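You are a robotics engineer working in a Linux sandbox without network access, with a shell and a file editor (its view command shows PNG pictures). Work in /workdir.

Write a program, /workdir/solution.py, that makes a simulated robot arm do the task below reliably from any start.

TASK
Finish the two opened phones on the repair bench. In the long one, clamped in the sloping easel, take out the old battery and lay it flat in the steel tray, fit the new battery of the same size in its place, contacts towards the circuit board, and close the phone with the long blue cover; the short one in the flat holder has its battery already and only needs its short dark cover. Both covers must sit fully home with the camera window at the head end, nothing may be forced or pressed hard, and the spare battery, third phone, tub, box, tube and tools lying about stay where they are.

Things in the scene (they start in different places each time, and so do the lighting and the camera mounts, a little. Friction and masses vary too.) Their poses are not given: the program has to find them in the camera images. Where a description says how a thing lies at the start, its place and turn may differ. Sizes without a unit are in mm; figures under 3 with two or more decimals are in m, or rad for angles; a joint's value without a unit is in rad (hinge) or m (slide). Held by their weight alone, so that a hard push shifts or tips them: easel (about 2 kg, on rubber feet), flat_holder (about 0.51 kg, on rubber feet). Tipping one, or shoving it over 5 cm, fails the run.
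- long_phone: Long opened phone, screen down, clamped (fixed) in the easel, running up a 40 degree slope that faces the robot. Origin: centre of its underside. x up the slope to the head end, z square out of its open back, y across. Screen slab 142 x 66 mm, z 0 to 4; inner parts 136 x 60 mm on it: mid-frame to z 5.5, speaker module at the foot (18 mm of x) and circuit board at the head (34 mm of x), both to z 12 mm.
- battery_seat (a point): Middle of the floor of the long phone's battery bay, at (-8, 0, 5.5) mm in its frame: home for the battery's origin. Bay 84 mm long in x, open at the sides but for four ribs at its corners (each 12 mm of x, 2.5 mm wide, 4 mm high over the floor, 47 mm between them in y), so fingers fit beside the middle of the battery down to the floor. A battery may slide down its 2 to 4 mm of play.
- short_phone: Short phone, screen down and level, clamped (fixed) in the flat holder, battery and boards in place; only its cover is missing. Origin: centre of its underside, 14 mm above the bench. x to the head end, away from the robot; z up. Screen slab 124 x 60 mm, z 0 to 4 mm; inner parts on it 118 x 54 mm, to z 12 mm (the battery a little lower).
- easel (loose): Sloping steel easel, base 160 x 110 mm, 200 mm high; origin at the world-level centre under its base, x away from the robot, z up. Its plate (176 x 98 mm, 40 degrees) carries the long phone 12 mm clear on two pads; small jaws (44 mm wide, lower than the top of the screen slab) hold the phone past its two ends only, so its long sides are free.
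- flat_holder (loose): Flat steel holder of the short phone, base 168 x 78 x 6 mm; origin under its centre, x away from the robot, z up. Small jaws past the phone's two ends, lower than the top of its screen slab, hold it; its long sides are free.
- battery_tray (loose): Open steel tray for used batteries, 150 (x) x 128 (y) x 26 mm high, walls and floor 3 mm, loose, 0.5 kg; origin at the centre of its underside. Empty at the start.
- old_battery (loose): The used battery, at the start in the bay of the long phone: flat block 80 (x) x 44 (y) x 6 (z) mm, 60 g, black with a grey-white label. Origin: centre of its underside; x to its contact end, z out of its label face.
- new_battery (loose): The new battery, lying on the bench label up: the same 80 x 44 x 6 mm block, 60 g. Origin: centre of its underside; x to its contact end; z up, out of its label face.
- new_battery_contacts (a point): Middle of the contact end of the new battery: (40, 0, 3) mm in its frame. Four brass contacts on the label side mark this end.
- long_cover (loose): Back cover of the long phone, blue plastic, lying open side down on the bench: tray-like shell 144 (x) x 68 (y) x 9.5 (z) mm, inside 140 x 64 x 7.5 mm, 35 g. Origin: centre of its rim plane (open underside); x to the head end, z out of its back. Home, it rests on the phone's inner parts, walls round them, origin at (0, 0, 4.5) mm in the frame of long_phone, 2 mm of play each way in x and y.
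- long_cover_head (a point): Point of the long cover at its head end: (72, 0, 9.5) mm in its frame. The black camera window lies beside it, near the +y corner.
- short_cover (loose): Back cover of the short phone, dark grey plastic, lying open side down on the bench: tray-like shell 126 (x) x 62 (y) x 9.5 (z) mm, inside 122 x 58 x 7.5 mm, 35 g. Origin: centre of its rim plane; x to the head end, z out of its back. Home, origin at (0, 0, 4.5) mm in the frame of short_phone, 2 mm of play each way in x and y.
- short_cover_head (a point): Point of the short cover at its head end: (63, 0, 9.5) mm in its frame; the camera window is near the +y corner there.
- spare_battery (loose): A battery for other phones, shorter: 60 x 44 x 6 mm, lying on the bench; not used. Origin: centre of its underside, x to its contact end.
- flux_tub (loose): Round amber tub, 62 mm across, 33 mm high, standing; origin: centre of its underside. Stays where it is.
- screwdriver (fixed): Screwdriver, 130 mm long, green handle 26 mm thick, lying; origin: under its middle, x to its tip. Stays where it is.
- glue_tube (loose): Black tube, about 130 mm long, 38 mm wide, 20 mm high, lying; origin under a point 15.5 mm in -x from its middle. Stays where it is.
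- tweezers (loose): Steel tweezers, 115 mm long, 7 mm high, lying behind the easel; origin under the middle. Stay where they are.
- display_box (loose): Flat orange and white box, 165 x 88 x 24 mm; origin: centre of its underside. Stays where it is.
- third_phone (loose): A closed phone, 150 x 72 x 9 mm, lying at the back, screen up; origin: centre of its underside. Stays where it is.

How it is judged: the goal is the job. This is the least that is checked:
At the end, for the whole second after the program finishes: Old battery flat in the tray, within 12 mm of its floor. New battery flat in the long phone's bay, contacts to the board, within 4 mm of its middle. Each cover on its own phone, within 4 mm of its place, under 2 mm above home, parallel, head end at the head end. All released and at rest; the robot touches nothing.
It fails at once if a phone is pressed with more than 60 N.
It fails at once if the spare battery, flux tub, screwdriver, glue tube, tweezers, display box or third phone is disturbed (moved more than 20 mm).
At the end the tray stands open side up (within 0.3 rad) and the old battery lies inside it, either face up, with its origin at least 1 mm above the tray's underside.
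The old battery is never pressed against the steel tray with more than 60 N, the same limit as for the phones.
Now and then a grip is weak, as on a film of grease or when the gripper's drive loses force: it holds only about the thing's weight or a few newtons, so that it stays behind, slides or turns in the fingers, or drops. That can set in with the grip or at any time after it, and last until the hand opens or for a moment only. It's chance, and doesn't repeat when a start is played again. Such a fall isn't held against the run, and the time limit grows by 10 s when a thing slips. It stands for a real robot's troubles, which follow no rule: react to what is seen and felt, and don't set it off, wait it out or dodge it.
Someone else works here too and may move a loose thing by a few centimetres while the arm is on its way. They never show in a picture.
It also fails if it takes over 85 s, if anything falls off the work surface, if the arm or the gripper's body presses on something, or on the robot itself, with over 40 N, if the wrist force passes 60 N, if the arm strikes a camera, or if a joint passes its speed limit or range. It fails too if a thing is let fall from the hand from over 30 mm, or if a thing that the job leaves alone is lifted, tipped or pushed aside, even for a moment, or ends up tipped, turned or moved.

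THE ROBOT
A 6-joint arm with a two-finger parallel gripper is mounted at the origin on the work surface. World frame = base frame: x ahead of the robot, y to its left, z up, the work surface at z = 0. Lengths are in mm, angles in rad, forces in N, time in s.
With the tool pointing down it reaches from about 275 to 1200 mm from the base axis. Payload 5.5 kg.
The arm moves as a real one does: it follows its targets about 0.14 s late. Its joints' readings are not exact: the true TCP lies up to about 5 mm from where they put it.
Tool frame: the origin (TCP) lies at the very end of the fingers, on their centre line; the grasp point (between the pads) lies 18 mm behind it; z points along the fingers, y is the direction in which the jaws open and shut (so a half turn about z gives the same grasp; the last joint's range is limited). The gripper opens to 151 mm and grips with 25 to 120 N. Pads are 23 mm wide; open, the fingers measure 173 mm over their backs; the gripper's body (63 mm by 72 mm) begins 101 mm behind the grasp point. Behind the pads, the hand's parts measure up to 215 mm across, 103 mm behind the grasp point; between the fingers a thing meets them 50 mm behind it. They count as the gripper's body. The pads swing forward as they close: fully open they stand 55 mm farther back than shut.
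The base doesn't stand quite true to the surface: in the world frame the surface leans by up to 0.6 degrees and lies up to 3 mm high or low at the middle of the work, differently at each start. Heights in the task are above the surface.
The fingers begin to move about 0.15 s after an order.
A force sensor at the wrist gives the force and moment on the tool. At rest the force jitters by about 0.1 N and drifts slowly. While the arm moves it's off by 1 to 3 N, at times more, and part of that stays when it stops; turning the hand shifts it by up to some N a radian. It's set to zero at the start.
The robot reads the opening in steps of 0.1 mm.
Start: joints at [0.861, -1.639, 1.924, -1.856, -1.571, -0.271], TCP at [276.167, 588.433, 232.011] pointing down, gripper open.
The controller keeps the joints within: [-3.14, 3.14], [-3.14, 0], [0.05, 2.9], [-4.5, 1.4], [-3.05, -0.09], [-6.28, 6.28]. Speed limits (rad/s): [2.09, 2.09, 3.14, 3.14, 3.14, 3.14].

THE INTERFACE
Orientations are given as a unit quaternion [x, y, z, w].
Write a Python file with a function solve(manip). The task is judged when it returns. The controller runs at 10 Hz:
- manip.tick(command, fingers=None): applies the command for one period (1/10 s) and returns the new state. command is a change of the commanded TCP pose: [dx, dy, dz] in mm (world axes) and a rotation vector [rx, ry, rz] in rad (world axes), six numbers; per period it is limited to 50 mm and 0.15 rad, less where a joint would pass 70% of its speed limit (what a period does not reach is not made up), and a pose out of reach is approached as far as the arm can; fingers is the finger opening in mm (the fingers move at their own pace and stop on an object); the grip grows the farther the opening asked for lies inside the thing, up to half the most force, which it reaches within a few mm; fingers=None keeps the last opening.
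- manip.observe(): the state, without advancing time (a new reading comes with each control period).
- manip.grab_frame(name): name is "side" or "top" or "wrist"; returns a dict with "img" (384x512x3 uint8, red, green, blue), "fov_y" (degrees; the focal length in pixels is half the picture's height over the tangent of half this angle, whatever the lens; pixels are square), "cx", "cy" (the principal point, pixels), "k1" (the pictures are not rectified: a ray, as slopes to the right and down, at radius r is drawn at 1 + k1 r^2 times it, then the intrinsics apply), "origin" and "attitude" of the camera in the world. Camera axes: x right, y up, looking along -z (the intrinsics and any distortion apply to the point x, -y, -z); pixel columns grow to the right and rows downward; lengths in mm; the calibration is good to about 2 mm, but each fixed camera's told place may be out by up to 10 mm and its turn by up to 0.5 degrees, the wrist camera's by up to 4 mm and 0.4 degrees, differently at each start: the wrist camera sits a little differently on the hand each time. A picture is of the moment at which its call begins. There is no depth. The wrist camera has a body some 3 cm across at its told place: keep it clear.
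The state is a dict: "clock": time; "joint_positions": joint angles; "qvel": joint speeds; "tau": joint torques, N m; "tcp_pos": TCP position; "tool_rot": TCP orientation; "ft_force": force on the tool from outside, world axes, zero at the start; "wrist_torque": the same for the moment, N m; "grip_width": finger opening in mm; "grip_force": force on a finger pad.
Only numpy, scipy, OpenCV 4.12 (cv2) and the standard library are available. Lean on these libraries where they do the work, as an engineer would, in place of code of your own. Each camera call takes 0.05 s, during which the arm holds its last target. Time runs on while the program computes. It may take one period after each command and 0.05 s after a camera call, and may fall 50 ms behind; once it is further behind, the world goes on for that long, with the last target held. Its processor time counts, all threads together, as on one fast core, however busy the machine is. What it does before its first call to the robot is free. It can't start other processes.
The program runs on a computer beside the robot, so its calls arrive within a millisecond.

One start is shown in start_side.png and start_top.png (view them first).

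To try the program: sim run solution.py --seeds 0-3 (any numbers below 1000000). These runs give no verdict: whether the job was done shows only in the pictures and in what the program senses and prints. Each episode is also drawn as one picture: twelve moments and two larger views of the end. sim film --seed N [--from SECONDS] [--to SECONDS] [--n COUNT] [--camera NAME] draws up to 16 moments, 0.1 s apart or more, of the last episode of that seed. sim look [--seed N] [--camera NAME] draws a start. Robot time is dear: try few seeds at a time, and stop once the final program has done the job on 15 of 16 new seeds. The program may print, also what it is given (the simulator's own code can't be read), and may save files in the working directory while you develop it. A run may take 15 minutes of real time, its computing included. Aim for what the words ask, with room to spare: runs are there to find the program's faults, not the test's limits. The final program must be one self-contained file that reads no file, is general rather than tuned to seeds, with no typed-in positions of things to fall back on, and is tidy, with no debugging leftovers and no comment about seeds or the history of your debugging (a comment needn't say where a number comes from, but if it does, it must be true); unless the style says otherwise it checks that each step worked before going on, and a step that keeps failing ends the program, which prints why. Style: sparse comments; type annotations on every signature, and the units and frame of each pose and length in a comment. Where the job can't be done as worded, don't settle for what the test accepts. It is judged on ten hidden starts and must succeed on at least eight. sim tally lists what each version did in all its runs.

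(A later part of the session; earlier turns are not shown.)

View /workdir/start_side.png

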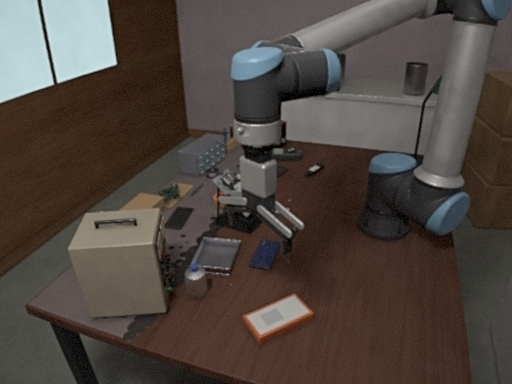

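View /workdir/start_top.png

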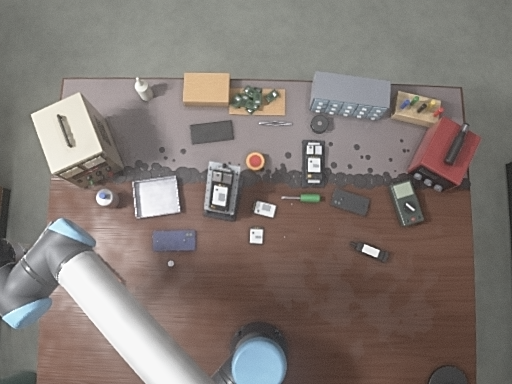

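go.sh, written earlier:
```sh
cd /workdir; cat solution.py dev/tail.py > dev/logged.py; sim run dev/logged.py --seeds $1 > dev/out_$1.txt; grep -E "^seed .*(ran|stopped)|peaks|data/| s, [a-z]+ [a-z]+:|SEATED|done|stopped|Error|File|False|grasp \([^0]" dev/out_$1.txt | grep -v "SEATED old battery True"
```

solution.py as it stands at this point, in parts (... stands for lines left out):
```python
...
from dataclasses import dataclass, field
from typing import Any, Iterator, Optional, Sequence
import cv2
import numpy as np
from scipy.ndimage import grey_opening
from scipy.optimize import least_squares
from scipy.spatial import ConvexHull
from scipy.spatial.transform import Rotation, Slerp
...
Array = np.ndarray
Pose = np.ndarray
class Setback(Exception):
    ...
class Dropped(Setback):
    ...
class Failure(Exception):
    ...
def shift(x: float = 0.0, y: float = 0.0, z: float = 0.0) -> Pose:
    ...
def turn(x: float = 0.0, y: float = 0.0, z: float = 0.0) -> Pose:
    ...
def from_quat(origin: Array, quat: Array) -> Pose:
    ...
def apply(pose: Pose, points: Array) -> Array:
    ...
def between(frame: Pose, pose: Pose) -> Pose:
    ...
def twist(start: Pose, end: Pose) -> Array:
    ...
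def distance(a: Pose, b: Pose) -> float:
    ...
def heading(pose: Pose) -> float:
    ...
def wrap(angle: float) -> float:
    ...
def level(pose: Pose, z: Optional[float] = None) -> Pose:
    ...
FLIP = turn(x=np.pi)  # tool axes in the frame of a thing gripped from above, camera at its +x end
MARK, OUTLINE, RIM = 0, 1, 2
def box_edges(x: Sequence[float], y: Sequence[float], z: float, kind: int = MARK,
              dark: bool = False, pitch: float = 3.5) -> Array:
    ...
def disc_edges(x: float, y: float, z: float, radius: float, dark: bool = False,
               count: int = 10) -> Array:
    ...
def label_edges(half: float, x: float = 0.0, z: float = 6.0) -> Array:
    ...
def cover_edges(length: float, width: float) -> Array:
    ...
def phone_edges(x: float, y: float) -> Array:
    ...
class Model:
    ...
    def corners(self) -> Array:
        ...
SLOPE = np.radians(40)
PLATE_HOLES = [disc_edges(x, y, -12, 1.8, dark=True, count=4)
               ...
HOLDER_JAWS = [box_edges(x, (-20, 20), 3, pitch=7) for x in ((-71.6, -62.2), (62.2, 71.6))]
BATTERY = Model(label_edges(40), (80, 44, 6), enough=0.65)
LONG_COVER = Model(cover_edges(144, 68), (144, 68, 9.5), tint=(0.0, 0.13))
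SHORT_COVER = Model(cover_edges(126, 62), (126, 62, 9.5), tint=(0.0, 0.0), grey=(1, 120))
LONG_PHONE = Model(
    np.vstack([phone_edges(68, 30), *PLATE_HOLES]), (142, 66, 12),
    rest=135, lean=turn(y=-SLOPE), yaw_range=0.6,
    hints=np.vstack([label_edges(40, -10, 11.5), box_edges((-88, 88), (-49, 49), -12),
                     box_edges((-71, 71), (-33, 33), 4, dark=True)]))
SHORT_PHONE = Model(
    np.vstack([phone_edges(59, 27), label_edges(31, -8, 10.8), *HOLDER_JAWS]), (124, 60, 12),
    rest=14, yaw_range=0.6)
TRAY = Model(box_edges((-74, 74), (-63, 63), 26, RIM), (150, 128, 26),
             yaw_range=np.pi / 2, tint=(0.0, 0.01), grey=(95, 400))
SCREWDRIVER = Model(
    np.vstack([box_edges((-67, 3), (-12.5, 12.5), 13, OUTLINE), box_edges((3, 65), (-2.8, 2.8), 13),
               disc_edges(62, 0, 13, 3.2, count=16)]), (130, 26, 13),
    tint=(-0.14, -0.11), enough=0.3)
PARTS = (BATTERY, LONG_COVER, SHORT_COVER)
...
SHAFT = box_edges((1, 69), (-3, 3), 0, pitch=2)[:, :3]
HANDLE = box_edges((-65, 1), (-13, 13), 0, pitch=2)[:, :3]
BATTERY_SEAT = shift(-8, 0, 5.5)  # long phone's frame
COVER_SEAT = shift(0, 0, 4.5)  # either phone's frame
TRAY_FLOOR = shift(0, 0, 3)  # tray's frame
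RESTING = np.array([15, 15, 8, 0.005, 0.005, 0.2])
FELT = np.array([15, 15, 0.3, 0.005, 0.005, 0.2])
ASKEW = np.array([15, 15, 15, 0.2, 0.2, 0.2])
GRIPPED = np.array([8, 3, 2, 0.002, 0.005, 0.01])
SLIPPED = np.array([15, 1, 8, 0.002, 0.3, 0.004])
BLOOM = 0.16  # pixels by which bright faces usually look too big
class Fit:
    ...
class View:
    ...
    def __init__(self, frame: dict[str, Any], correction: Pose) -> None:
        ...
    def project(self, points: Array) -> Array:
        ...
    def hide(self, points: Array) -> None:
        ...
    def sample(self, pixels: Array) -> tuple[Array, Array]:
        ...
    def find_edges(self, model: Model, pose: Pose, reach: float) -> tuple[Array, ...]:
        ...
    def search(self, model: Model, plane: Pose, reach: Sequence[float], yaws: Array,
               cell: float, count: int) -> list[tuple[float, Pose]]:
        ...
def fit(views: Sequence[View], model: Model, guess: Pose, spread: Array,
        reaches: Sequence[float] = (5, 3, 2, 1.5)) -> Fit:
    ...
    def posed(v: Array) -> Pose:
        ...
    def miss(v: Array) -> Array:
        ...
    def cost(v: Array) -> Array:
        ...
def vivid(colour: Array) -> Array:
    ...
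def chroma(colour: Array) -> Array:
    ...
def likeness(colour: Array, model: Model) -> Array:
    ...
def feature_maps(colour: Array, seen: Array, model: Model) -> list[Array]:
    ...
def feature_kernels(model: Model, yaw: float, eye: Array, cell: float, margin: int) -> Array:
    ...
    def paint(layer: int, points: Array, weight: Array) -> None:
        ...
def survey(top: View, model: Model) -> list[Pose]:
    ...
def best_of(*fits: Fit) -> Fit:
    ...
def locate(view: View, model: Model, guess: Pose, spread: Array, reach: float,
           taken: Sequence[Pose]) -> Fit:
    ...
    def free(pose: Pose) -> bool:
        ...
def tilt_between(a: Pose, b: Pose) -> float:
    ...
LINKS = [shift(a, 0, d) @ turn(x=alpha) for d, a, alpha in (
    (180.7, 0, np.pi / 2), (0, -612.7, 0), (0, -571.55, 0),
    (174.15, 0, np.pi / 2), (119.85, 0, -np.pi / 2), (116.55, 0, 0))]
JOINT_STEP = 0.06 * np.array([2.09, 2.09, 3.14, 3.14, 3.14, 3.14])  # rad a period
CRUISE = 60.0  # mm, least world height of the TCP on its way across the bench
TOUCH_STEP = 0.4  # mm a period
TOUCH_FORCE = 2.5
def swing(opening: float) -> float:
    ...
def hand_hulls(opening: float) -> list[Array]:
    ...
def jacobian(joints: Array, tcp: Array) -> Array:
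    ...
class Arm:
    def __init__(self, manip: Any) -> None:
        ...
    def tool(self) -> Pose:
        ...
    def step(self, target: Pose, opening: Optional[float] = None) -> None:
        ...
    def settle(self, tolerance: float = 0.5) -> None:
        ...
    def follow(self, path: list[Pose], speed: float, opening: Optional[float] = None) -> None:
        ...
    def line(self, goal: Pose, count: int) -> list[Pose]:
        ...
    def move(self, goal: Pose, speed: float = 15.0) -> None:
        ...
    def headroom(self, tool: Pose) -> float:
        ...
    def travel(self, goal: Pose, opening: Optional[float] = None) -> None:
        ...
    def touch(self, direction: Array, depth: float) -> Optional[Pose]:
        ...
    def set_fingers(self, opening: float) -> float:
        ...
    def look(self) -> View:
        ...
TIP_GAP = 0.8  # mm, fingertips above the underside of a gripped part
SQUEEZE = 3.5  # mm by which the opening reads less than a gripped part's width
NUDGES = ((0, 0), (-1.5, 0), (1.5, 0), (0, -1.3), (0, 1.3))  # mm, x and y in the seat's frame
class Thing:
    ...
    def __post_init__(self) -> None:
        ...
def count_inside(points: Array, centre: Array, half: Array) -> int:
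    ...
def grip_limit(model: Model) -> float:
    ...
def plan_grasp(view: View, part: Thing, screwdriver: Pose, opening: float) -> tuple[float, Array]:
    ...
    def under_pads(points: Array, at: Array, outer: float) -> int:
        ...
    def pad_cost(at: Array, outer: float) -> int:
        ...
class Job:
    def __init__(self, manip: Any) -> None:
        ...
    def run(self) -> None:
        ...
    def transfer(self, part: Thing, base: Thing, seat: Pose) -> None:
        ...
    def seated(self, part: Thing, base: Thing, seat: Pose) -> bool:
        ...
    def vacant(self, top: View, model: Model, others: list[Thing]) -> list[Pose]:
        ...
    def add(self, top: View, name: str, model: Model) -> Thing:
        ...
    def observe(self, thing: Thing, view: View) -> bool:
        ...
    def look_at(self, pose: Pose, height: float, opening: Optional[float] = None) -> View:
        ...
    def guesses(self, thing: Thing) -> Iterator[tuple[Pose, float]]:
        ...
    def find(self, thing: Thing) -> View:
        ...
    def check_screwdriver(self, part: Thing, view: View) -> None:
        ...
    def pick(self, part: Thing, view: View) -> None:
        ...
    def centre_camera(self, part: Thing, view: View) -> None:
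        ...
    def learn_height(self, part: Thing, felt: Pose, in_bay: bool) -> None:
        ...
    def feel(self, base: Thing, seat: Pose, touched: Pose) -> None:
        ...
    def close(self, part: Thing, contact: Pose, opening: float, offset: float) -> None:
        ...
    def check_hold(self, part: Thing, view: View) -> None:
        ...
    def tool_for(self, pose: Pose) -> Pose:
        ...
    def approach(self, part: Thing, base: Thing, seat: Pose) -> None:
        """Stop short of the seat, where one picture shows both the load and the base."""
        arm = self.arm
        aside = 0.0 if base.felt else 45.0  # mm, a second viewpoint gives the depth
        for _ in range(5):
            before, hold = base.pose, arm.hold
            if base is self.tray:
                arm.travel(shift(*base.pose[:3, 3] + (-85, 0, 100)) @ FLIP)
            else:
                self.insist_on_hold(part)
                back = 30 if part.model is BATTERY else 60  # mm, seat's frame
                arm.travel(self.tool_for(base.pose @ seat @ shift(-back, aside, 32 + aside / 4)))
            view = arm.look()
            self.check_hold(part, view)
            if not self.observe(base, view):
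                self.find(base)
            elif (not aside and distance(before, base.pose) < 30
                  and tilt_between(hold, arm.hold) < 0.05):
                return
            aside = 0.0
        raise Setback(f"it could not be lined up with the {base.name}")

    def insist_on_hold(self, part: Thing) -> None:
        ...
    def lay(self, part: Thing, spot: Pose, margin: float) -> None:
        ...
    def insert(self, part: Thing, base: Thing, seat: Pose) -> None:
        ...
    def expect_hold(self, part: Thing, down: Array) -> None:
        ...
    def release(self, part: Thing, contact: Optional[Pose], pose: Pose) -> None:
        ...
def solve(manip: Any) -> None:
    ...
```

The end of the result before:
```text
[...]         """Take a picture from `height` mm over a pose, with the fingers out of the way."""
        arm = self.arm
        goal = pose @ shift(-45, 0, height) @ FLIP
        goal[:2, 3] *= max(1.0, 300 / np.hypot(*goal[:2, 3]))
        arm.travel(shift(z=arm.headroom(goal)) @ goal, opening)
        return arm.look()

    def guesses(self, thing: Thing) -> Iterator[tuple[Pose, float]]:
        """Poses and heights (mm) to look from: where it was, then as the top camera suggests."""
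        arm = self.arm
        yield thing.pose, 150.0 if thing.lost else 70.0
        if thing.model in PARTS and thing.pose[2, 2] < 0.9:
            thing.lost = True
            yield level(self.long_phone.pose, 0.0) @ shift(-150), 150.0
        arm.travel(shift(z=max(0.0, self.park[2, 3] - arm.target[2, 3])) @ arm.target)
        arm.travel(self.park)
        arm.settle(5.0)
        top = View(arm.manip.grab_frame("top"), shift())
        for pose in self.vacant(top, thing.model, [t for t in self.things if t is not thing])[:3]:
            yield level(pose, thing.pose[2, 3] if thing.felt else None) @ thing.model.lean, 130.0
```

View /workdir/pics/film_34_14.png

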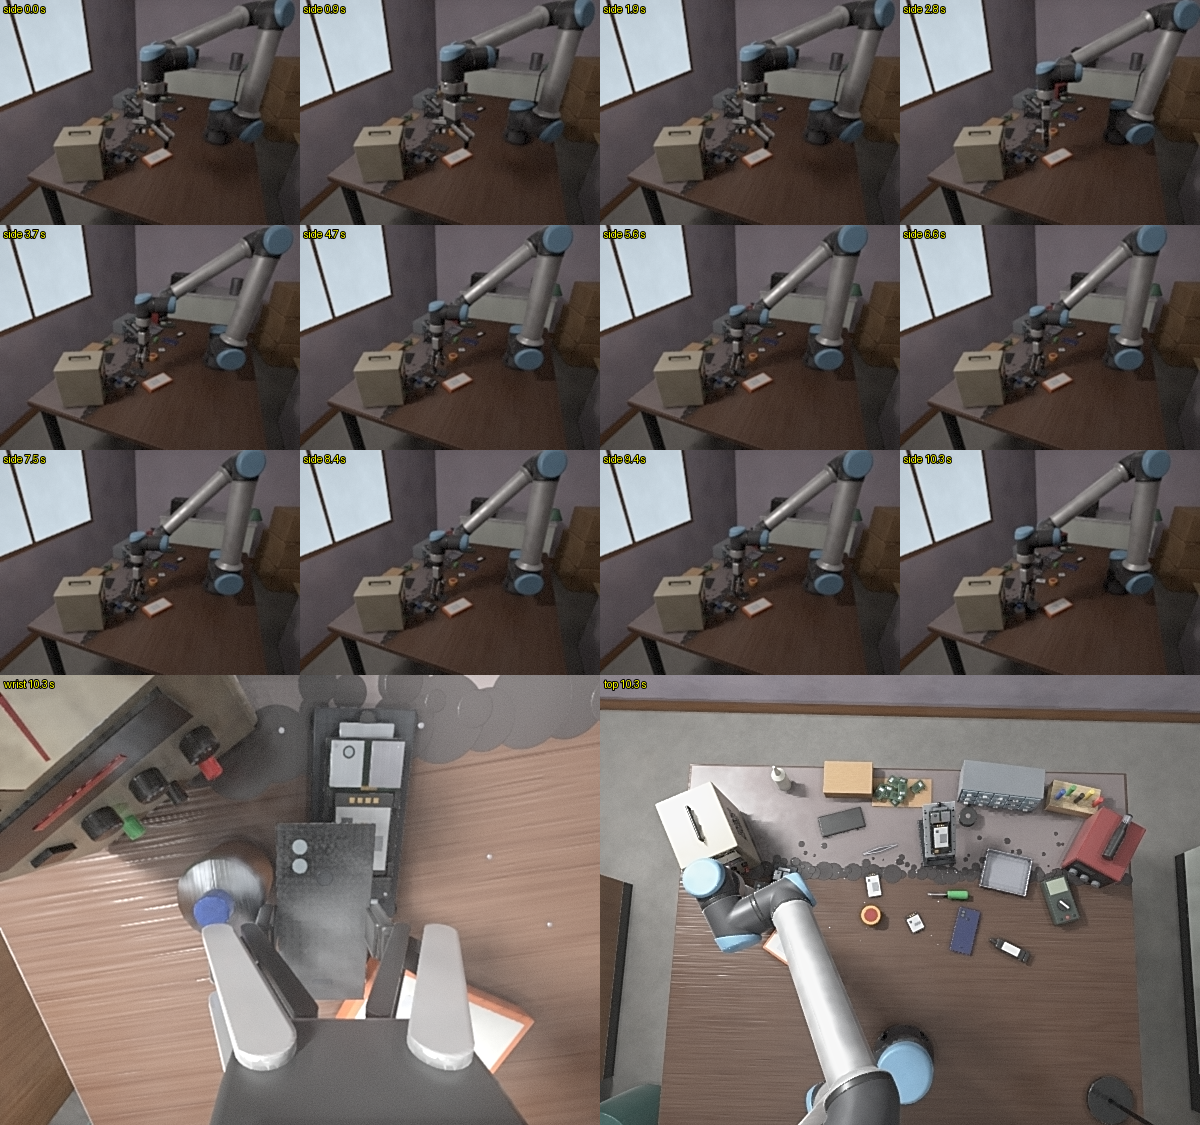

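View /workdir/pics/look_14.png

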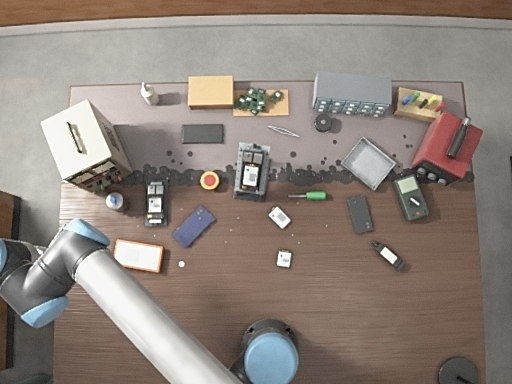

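```bash
cd /workdir && python3 -c "
import cv2,numpy as np
ims=[cv2.imread(f'pics/look_{i}.png') for i in range(3,23)]
ims=[im for im in ims if im is not None and im.shape[:2]==(384,512)]
print(len(ims))
c=[cv2.resize(im[90:290,30:490],None,fx=1,fy=1) for im in ims]
while len(c)%3:c.append(0*c[0])
cv2.imwrite('pics/m.png',np.vstack([np.hstack(c[i:i+3]) for i in range(0,len(c),3)]))
"; cat dev/tail.py; grep -n "seed 14" -A25 dev/out_13-18.txt | head -50
```

View /workdir/pics/m.png

```text
20

# ------------------------------------------------ development logging
import pickle as _pk, time as _tm
for _n in 'BATTERY LONG_COVER SHORT_COVER LONG_PHONE SHORT_PHONE TRAY SCREWDRIVER'.split(): object.__setattr__(globals()[_n],'name',_n)
_REC=[];_M=[None]
def _t(): return _M[0].t
def _d(T):
    return str(np.round(T[:3,3],1).tolist())+str(np.round(Rotation.from_matrix(T[:3,:3]).as_euler('ZYX'),3).tolist())
class _Man:
    def __init__(s,m): s.m=m;s.t=0;s.log=[]
    def observe(s): return s.m.observe()
    def tick(s,c,f=None):
        r=s.m.tick(c,f);s.t=round(r['clock'],2);s.log.append(r);return r
    def grab_frame(s,n):
        f=s.m.grab_frame(n);_REC.append(dict(t=s.t,name=n,frame=f,state=s.m.observe(),fits=[]));return f
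_S=[]
_fit=fit
def _fit2(s,model,guess,spread,*a):
    r=_fit(s,model,guess,spread,*a);_S.append(round(float(r.score),2));_REC[-1]['cam']=s[-1].camera;_REC[-1]['fits'].append((model.name,guess,r.pose,r.score,r.weakest));return r
fit=_fit2
_ob=Job.observe
def _ob2(s,thing,*a,**k):
    _S.clear();b=thing.pose;r=_ob(s,thing,*a,**k);_REC[-1].setdefault('show',[]).append((thing.model.name,thing.pose,r));print(_t(),f'#{len(_REC)-1} obs',thing.name,r,_S,_d(thing.pose),'d',np.round(between(b,thing.pose)[:3,3],1));return r
Job.observe=_ob2
_ch=Job.check_hold
def _ch2(s,part,view):
    _S.clear()
    try: return _ch(s,part,view)
    finally: _REC[-1].setdefault('show',[]).append((part.model.name,s.arm.tool@s.arm.hold,True));print(_t(),f'#{len(_REC)-1} hold',_S,_d(FLIP@s.arm.hold),round(s.arm.state['grip_width'],1),round(s.arm.state['grip_force']))
Job.check_hold=_ch2
_to=Arm.touch
def _to2(s,d,depth):
    a=s.target;n=len(_M[0].log);r=_to(s,d,depth);F=np.array([x['ft_force'] for x in _M[0].log[n:]])
    print(_t(),'touch',None if r is None else round(float((r[:3,3]-a[:3,3])@d),2),'of',depth,'F',np.round(F[-2]-F[-4],1));return r
Arm.touch=_to2
_se=Job.seated
def _se2(s,part,base,seat):
    r=_se(s,part,base,seat);l=between(base.pose@seat,part.pose)
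    if np.linalg.norm(l[:3,3])<60: print(_t(),'SEATED',part.name,r,_d(l))
    return r
Job.seated=_se2
_pg=plan_grasp
def plan_grasp(*a):
    r=_pg(*a);print('  grasp',r);return r
_solve=solve
def solve(m):
    M=_M[0]=_Man(m)
    import os
    fn=f'data/run_{os.urandom(3).hex()}.pkl';print(fn)
    try: _solve(M)
    finally: _pk.dump((_REC,M.log),open(fn,'wb'))
69:seed 14: stopped at 10.26 s: the force at the wrist passed 60 N (10.26 s, 2.42 s of it while the program computed)
70-  peaks (forces smoothed over 0.04 s; joint_speed as a share of its limit): {'wrist_N': 69.36, 'joint_speed': 0.32}
71-  printed:
72-    data/run_3e3b81.pkl
73-    3.51 #1 obs short cover True [0.87, 0.87] [470.7, 297.0, -4.7][-0.123, -0.001, 0.0] d [ 3.1 -9.7 -4.6]
74-      grasp (0.0, array([0., 0.]))
75-    4.43 #2 obs short cover True [0.79, 0.78, 0.62, 0.84, 0.75] [470.5, 297.1, -3.2][-0.122, -0.008, 0.002] d [-0.2  0.1  1.5]
76-    7.89 touch 8.87 of 16.0 F [-7.9 -1.2 17. ]
77-    9.29 #3 hold [0.9, 0.9, 0.9] [-0.9, 0.0, 4.9][0.0, 0.0, -0.0] 59.2 64
78-seed 15: ran (60.43 s, 4.23 s of it while the program computed)
79-  peaks (forces smoothed over 0.04 s; joint_speed as a share of its limit): {'wrist_N': 24.29, 'joint_speed': 0.59}
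80-  printed:
81-    data/run_4f614a.pkl
82-    5.0 #1 obs short cover True [0.85, 0.86] [347.1, -292.5, -5.3][0.445, -0.0, 0.001] d [-4.  -3.2 -5.2]
83-      grasp (0.0, array([0., 0.]))
84-    5.92 #2 obs short cover True [0.88, 0.89, 0.85] [346.5, -292.4, -5.7][0.444, 0.004, 0.003] d [-0.5  0.3 -0.4]
85-    9.34 touch 9.76 of 16.0 F [-2.3  3.5 12. ]
86-    10.74 #3 hold [0.89, 0.89, 0.89] [0.2, 0.0, 4.9][0.0, 0.0, -0.0] 59.2 64
87-    13.18 #4 hold [0.72, 0.7, 0.72] [0.1, 0.0, 4.9][0.0, 0.0, -0.0] 59.2 64
88-    13.18 #4 obs short phone True [0.43, 0.91] [567.7, 279.6, 12.6][0.13, 0.003, 0.002] d [-0.3 -8.8 -1.5]
89-    14.07 #5 hold [0.79, 0.8, 0.82] [0.6, 0.0, 4.9][0.0, 0.0, -0.0] 59.2 64
90-    14.07 #5 obs short phone True [0.91, 0.81] [567.8, 279.7, 12.7][0.13, 0.005, 0.003] d [0.2 0.  0.1]
91-    15.02 #6 hold [0.66, 0.66, 0.65] [0.2, 0.0, 4.9][0.0, 0.0, -0.0] 59.2 64
92-    18.33 touch 11.65 of 15.5 F [-1.1 -0.5  7. ]
93-    19.63 #7 obs short cover True [0.78, 0.78, 0.58, 0.78] [567.9, 279.9, 15.4][0.13, -0.002, 0.0] d [ 0.1  0.2 -0.7]
94-    19.63 SEATED short cover True [0.1, 0.2, -0.7][-0.0, -0.007, -0.002]
--
307:seed 14 drawn, picture: /workdir/pics/film_34_14.png
308-seed 15 drawn, picture: /workdir/pics/film_34_15.png
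309-seed 16 drawn, picture: /workdir/pics/film_34_16.png
310-seed 17 drawn, picture: /workdir/pics/film_34_17.png
311-seed 18 drawn, picture: /workdir/pics/film_34_18.png
312-6 run
```

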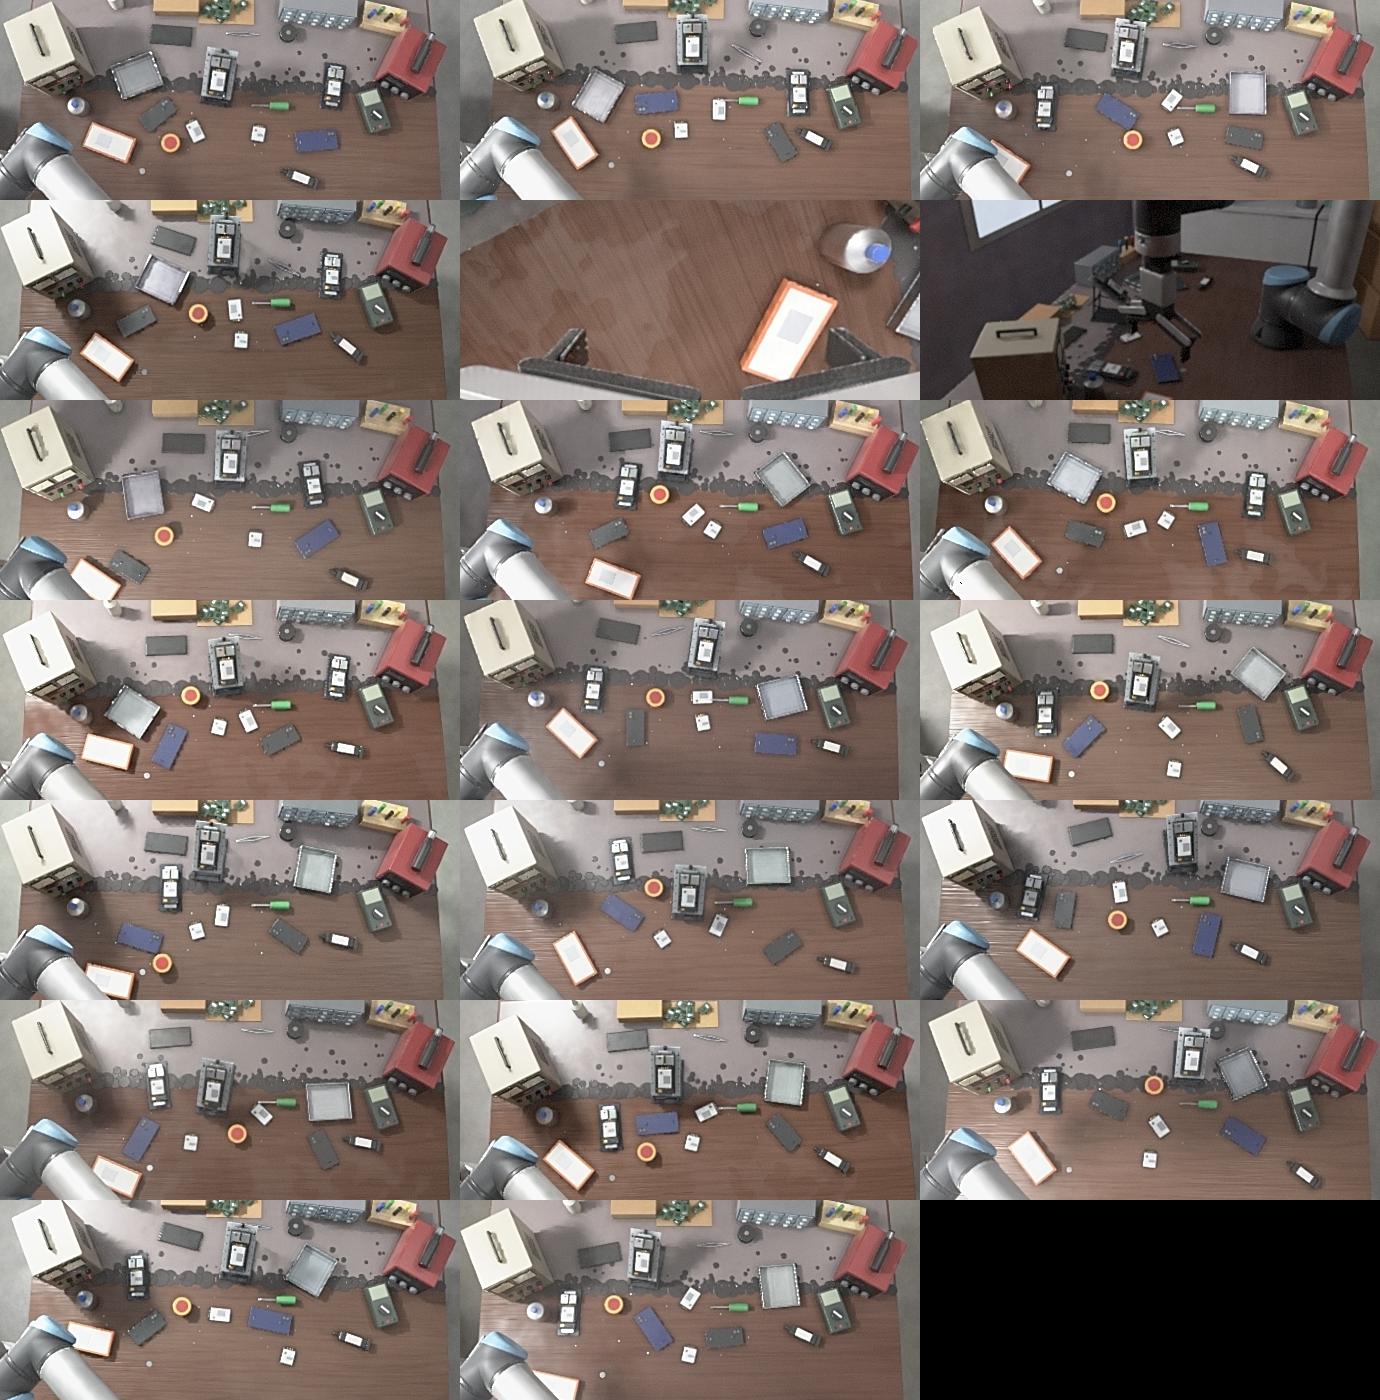

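```bash
cd /workdir && cat > dev/bot.py <<'E'
import pickle,glob,sys,numpy as np,cv2
sys.path.insert(0,'.')
import solution as S
rows=[]
import os
for fn in sorted(glob.glob('data/run_*.pkl'),key=os.path.getmtime)[-20:]:
    R,L=pickle.load(open(fn,'rb'))
    A=np.zeros((3,3));b=np.zeros(3);n=0
    for r in R:
        v=S.View(r['frame'],S.shift())
        im=r['frame']['img'].astype(int)
        p=v.project(np.array([500,510,110.]))
        if not(10<p[0]<500 and 10<p[1]<374):continue
        m=((im[...,2]>im[...,0]*1.5)&(im[...,2]>70)).astype(np.uint8)
        mm=np.zeros_like(m);cv2.circle(mm,tuple(p.astype(int)),12 if r['name']=='top' else 50,1,-1);m*=mm
        if m.sum()<(5 if r['name']=='top' else 80):continue
        ys,xs=np.nonzero(m);q=(np.array([xs.mean(),ys.mean()])-v.centre)/v.focal
        u=q.copy()
        for _ in range(8):u=q/(1+v.k1*u@u)
        d=v.camera[:3,:3]@np.r_[u,1];d/=np.linalg.norm(d);P=np.eye(3)-np.outer(d,d);A+=P;b+=P@v.camera[:3,3];n+=1
    P=np.array([x['tcp_pos'] for x in L[35:]])
    print(fn,n,np.round(np.linalg.solve(A,b)) if n>1 else '', 'ymax/min',P[:,1].max().round(),P[:,1].min().round(),P[-1].round())
E
python3 dev/bot.py
```

```text
data/run_901929.pkl 3 [491. 515.  95.] ymax/min 374.0 -345.0 [648.  28. 158.]
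data/run_5cbc54.pkl 5 [490. 522.  87.] ymax/min 437.0 -316.0 [537. -39.  35.]
data/run_97f1b6.pkl 2 [490. 513. 104.] ymax/min 309.0 -340.0 [637.  87. 160.]
data/run_5b738f.pkl 1  ymax/min 345.0 -337.0 [620.   5. 159.]
data/run_70be59.pkl 3 [494. 518.  91.] ymax/min 366.0 -355.0 [657.  24. 158.]
data/run_8215e2.pkl 5 [489. 522.  87.] ymax/min 437.0 -316.0 [662. 104. 156.]
data/run_620b70.pkl 1  ymax/min 343.0 -378.0 [596.  14. 157.]
data/run_f3ab44.pkl 1  ymax/min 272.0 -372.0 [620.  30. 161.]
data/run_6c617a.pkl 3 [492. 520.  91.] ymax/min 390.0 -319.0 [633. -42. 157.]
data/run_f57643.pkl 5 [484. 523.  76.] ymax/min 436.0 -359.0 [537.  60. 155.]
data/run_4a050e.pkl 1  ymax/min 361.0 -294.0 [638.  80. 161.]
data/run_80e0b2.pkl 11 [492. 516.  94.] ymax/min 390.0 190.0 [538. 336.  19.]
data/run_0509ee.pkl 6 [485. 523.  77.] ymax/min 435.0 -359.0 [539.  60. 153.]
data/run_4c391d.pkl 8 [493. 518.  94.] ymax/min 390.0 -319.0 [633. -42. 157.]
data/run_3e3b81.pkl 1  ymax/min 453.0 297.0 [465. 453.  60.]
data/run_4f614a.pkl 1  ymax/min 361.0 -316.0 [505.  84. 156.]
data/run_779000.pkl 1  ymax/min 338.0 -317.0 [577. 105. 155.]
data/run_5e0c2e.pkl 5 [485. 529.  80.] ymax/min 430.0 -319.0 [ 618. -103.  160.]
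data/run_bf7860.pkl 0  ymax/min 297.0 -306.0 [494.  20. 159.]
data/run_56eb5e.pkl 6 [490. 518.  99.] ymax/min 400.0 -247.0 [614.   5. 159.]
```

```bash
cd /workdir && python3 - <<'E'
s=open('solution.py').read()
a='''        aside = 0.0 if base.felt else 45.0  # mm, a second viewpoint gives the depth
'''
b='''        # A second viewpoint gives the depth; it lies inward, as tall things line the bench's sides.
        aside = 0.0 if base.felt else -np.copysign(45.0, base.pose[1, 3])  # mm, seat's y
'''
assert a in s; s=s.replace(a,b)
a='''                arm.travel(self.tool_for(base.pose @ seat @ shift(-back, aside, 32 + aside / 4)))
'''
b='''                goal = self.tool_for(base.pose @ seat @ shift(-back, aside, 32 + abs(aside) / 4))
                arm.travel(shift(z=arm.headroom(goal)) @ goal)
'''
assert a in s; s=s.replace(a,b)
open('solution.py','w').write(s)
E
awk 'length>100' solution.py; bash dev/go.sh 14
```

```text
seed 14: ran (56.59 s, 4.69 s of it while the program computed)
  peaks (forces smoothed over 0.04 s; joint_speed as a share of its limit): {'wrist_N': 24.73, 'joint_speed': 0.59}
    data/run_eabe1f.pkl
    16.58 SEATED short cover True [-0.1, 0.2, -3.4][0.002, -0.0, -0.002]
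    16.6 s, short cover: in place, -0.1 and +0.2 mm from the middle of its seat
    29.8 s, old battery: in place, -0.1 and +0.1 mm from the middle of its seat
    42.07 SEATED new battery True [-2.7, -0.3, -1.7][-0.002, -0.001, 0.0]
    42.1 s, new battery: in place, -2.7 and -0.3 mm from the middle of its seat
    54.92 SEATED long cover True [-2.9, -0.6, -0.8][0.002, -0.002, 0.0]
    54.9 s, long cover: in place, -2.9 and -0.6 mm from the middle of its seat
    done: battery changed and both phones closed
```

```bash
cd /workdir && sed -n 1,26p dev/out_14.txt; tail -3 dev/out_14.txt; sim run solution.py --seeds 100-103 | tee dev/final_100.txt
```

```text
seed 14: ran (56.59 s, 4.69 s of it while the program computed)
  peaks (forces smoothed over 0.04 s; joint_speed as a share of its limit): {'wrist_N': 24.73, 'joint_speed': 0.59}
  printed:
    data/run_eabe1f.pkl
    3.55 #1 obs short cover True [0.86, 0.86] [470.7, 297.0, -4.6][-0.124, -0.001, 0.0] d [ 3.1 -9.7 -4.5]
      grasp (0.0, array([0., 0.]))
    4.47 #2 obs short cover True [0.82, 0.82, 0.57, 0.83, 0.8] [470.5, 297.2, -2.1][-0.123, -0.006, 0.003] d [-0.2  0.1  2.5]
    8.1 touch 9.81 of 16.0 F [-3.4 -0.3  9.2]
    9.5 #3 hold [0.93, 0.92, 0.93] [-0.7, 0.0, 4.9][0.0, 0.0, -0.0] 59.2 64
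    10.62 #4 hold [0.86, 0.86, 0.86] [-0.8, 0.0, 4.9][0.0, 0.0, -0.0] 59.2 64
    10.62 #4 obs short phone True [0.23, 0.91] [516.9, 412.1, 10.7][-0.183, -0.002, -0.001] d [  5.7 -10.2  -3.3]
    11.41 #5 hold [0.8, 0.8, 0.79] [-0.5, 0.0, 4.9][0.0, 0.0, -0.0] 59.2 64
    11.41 #5 obs short phone True [0.93, 0.91] [516.8, 412.1, 10.7][-0.184, -0.004, 0.002] d [-0.1  0.  -0.1]
    12.33 #6 hold [0.77, 0.77, 0.77] [-0.4, 0.0, 4.9][0.0, 0.0, -0.0] 59.2 64
    15.28 touch 10.67 of 15.5 F [-0.7 -0.4  3.2]
    16.58 #7 obs short cover True [0.77, 0.77, 0.55, 0.78] [516.7, 412.3, 11.6][-0.182, -0.004, -0.0] d [-0.1  0.2 -3.4]
    16.58 SEATED short cover True [-0.1, 0.2, -3.4][0.002, -0.0, -0.002]
    16.6 s, short cover: in place, -0.1 and +0.2 mm from the middle of its seat
    18.79 #8 obs long phone True [0.31, 0.91] [684.1, -101.2, 133.2][0.123, -0.694, 0.0] d [ -3.5 -12.4   0.6]
    19.41 #9 obs old battery True [0.94, 0.95] [673.2, -102.6, 130.4][0.125, -0.695, -0.001] d [-2.2 -0.  -0.6]
    20.16 #10 obs old battery True [0.9, 0.91, 0.88] [672.3, -102.5, 131.6][0.123, -0.699, 0.001] d [0.1 0.2 1.6]
    20.16 #10 obs long phone True [0.91, 0.89] [683.4, -101.2, 133.6][0.124, -0.696, 0.0] d [-0.2  0.1  0.8]
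    20.16 SEATED old battery True [-1.9, 0.2, 0.2][-0.001, -0.003, -0.0]
    22.58 touch 5.75 of 9.5 F [-16.1   0.9  12.7]
    23.98 #11 hold [0.88, 0.88, 0.88] [-0.4, 0.0, 1.8][0.0, 0.0, -0.0] 40.2 62
    25.41 #12 hold [0.9, 0.9, 0.91] [-0.6, 0.0, 1.8][0.0, 0.0, -0.0] 40.2 62
    done: battery changed and both phones closed
seed 14 drawn, picture: /workdir/pics/film_35_14.png
1 run
seed 100: ran (60.85 s, 2.8 s of it while the program computed)
  peaks (forces smoothed over 0.04 s; joint_speed as a share of its limit): {'wrist_N': 26.16, 'joint_speed': 0.63}
  printed:
    18.7 s, short cover: in place, -0.1 and +0.4 mm from the middle of its seat
    33.7 s, old battery: in place, -0.1 and +0.7 mm from the middle of its seat
    45.4 s, new battery: in place, -2.0 and -0.1 mm from the middle of its seat
    59.5 s, long cover: in place, -2.9 and -0.3 mm from the middle of its seat
    done: battery changed and both phones closed
seed 101: ran (64.98 s, 2.88 s of it while the program computed)
  peaks (forces smoothed over 0.04 s; joint_speed as a share of its limit): {'wrist_N': 22.74, 'joint_speed': 0.61}
  printed:
    10.6 s, short cover: it slipped out of the fingers
    23.5 s, short cover: in place, +0.5 and +0.1 mm from the middle of its seat
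    38.2 s, old battery: in place, -0.2 and -0.1 mm from the middle of its seat
    50.8 s, new battery: in place, -2.4 and -0.5 mm from the middle of its seat
    63.4 s, long cover: in place, -2.9 and -0.3 mm from the middle of its seat
    done: battery changed and both phones closed
seed 102: ran (59.56 s, 3.61 s of it while the program computed)
  peaks (forces smoothed over 0.04 s; joint_speed as a share of its limit): {'wrist_N': 21.07, 'joint_speed': 0.58}; upsets: ['battery_tray was moved 26 mm at 25.0 s']
  printed:
    17.2 s, short cover: in place, +0.4 and +0.3 mm from the middle of its seat
    32.5 s, old battery: in place, +0.5 and +0.1 mm from the middle of its seat
    45.2 s, new battery: in place, -2.2 and +0.1 mm from the middle of its seat
    58.0 s, long cover: in place, -2.9 and -0.4 mm from the middle of its seat
    done: battery changed and both phones closed
seed 103: ran (63.51 s, 3.76 s of it while the program computed)
  peaks (forces smoothed over 0.04 s; joint_speed as a share of its limit): {'wrist_N': 29.77, 'joint_speed': 0.56}; upsets: ['battery_tray was moved 18 mm at 29.2 s']
  printed:
    8.8 s, short cover: it slipped out of the fingers
    21.9 s, short cover: in place, +0.1 and +0.3 mm from the middle of its seat
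    35.7 s, old battery: in place, -0.1 and -0.3 mm from the middle of its seat
    49.3 s, new battery: in place, -2.6 and -0.2 mm from the middle of its seat
    62.2 s, long cover: in place, -2.7 and -0.3 mm from the middle of its seat
    done: battery changed and both phones closed
seed 100 drawn, picture: /workdir/pics/film_39_100.png
seed 101 drawn, picture: /workdir/pics/film_39_101.png
seed 102 drawn, picture: /workdir/pics/film_39_102.png
seed 103 drawn, picture: /workdir/pics/film_39_103.png
4 run
```

View /workdir/pics/film_39_101.png

```bash
cd /workdir && sim run solution.py --seeds 104-107 | tee dev/final_104.txt
```

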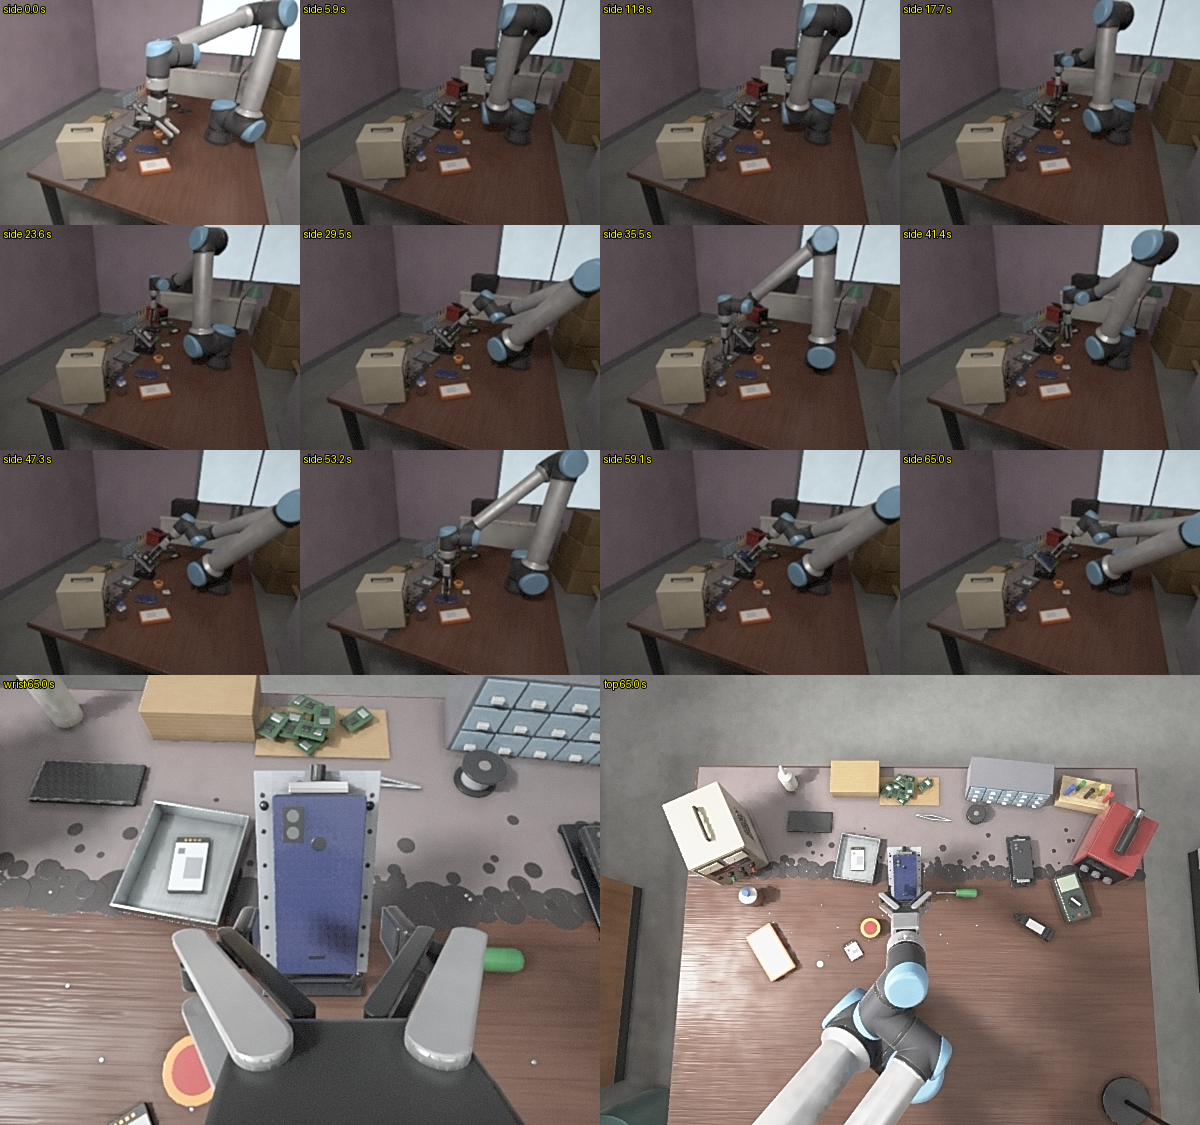

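```text
seed 104: ran (57.12 s, 3.02 s of it while the program computed)
  peaks (forces smoothed over 0.04 s; joint_speed as a share of its limit): {'wrist_N': 16.23, 'joint_speed': 0.57}
  printed:
    16.0 s, short cover: in place, -0.2 and -0.0 mm from the middle of its seat
    30.1 s, old battery: in place, -0.0 and -0.1 mm from the middle of its seat
    42.0 s, new battery: in place, -2.3 and +0.1 mm from the middle of its seat
    55.5 s, long cover: in place, -2.5 and +0.4 mm from the middle of its seat
    done: battery changed and both phones closed
seed 105: ran (68.68 s, 3.68 s of it while the program computed)
  peaks (forces smoothed over 0.04 s; joint_speed as a share of its limit): {'wrist_N': 19.36, 'joint_speed': 0.66}; upsets: ['battery_tray was moved 29 mm at 31.3 s']
  printed:
    9.4 s, short cover: it slipped out of the fingers
    22.4 s, short cover: in place, +0.6 and +0.4 mm from the middle of its seat
    37.5 s, old battery: in place, -0.3 and +0.1 mm from the middle of its seat
    51.6 s, new battery: in place, -2.2 and -0.2 mm from the middle of its seat
    67.1 s, long cover: in place, -2.7 and -0.3 mm from the middle of its seat
    done: battery changed and both phones closed
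seed 106: ran (57.18 s, 3.48 s of it while the program computed)
  peaks (forces smoothed over 0.04 s; joint_speed as a share of its limit): {'wrist_N': 26.48, 'joint_speed': 0.57}
  printed:
    17.8 s, short cover: in place, +0.2 and -0.4 mm from the middle of its seat
    30.9 s, old battery: in place, -0.4 and +0.2 mm from the middle of its seat
    42.8 s, new battery: in place, -2.6 and +0.3 mm from the middle of its seat
    55.6 s, long cover: in place, -2.7 and -0.2 mm from the middle of its seat
    done: battery changed and both phones closed
seed 107: ran (70.97 s, 4.02 s of it while the program computed)
  peaks (forces smoothed over 0.04 s; joint_speed as a share of its limit): {'wrist_N': 23.79, 'joint_speed': 0.64}
  printed:
    10.1 s, short cover: it slipped out of the fingers
    23.2 s, short cover: in place, +0.3 and +0.1 mm from the middle of its seat
    38.3 s, old battery: in place, -0.1 and -0.1 mm from the middle of its seat
    50.6 s, new battery: in place, -2.3 and +0.3 mm from the middle of its seat
    63.3 s, long cover: it has shifted in the fingers
    69.4 s, long cover: in place, -3.3 and +0.3 mm from the middle of its seat
    done: battery changed and both phones closed
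seed 104 drawn, picture: /workdir/pics/film_43_104.png
seed 105 drawn, picture: /workdir/pics/film_43_105.png
seed 106 drawn, picture: /workdir/pics/film_43_106.png
seed 107 drawn, picture: /workdir/pics/film_43_107.png
4 run
```

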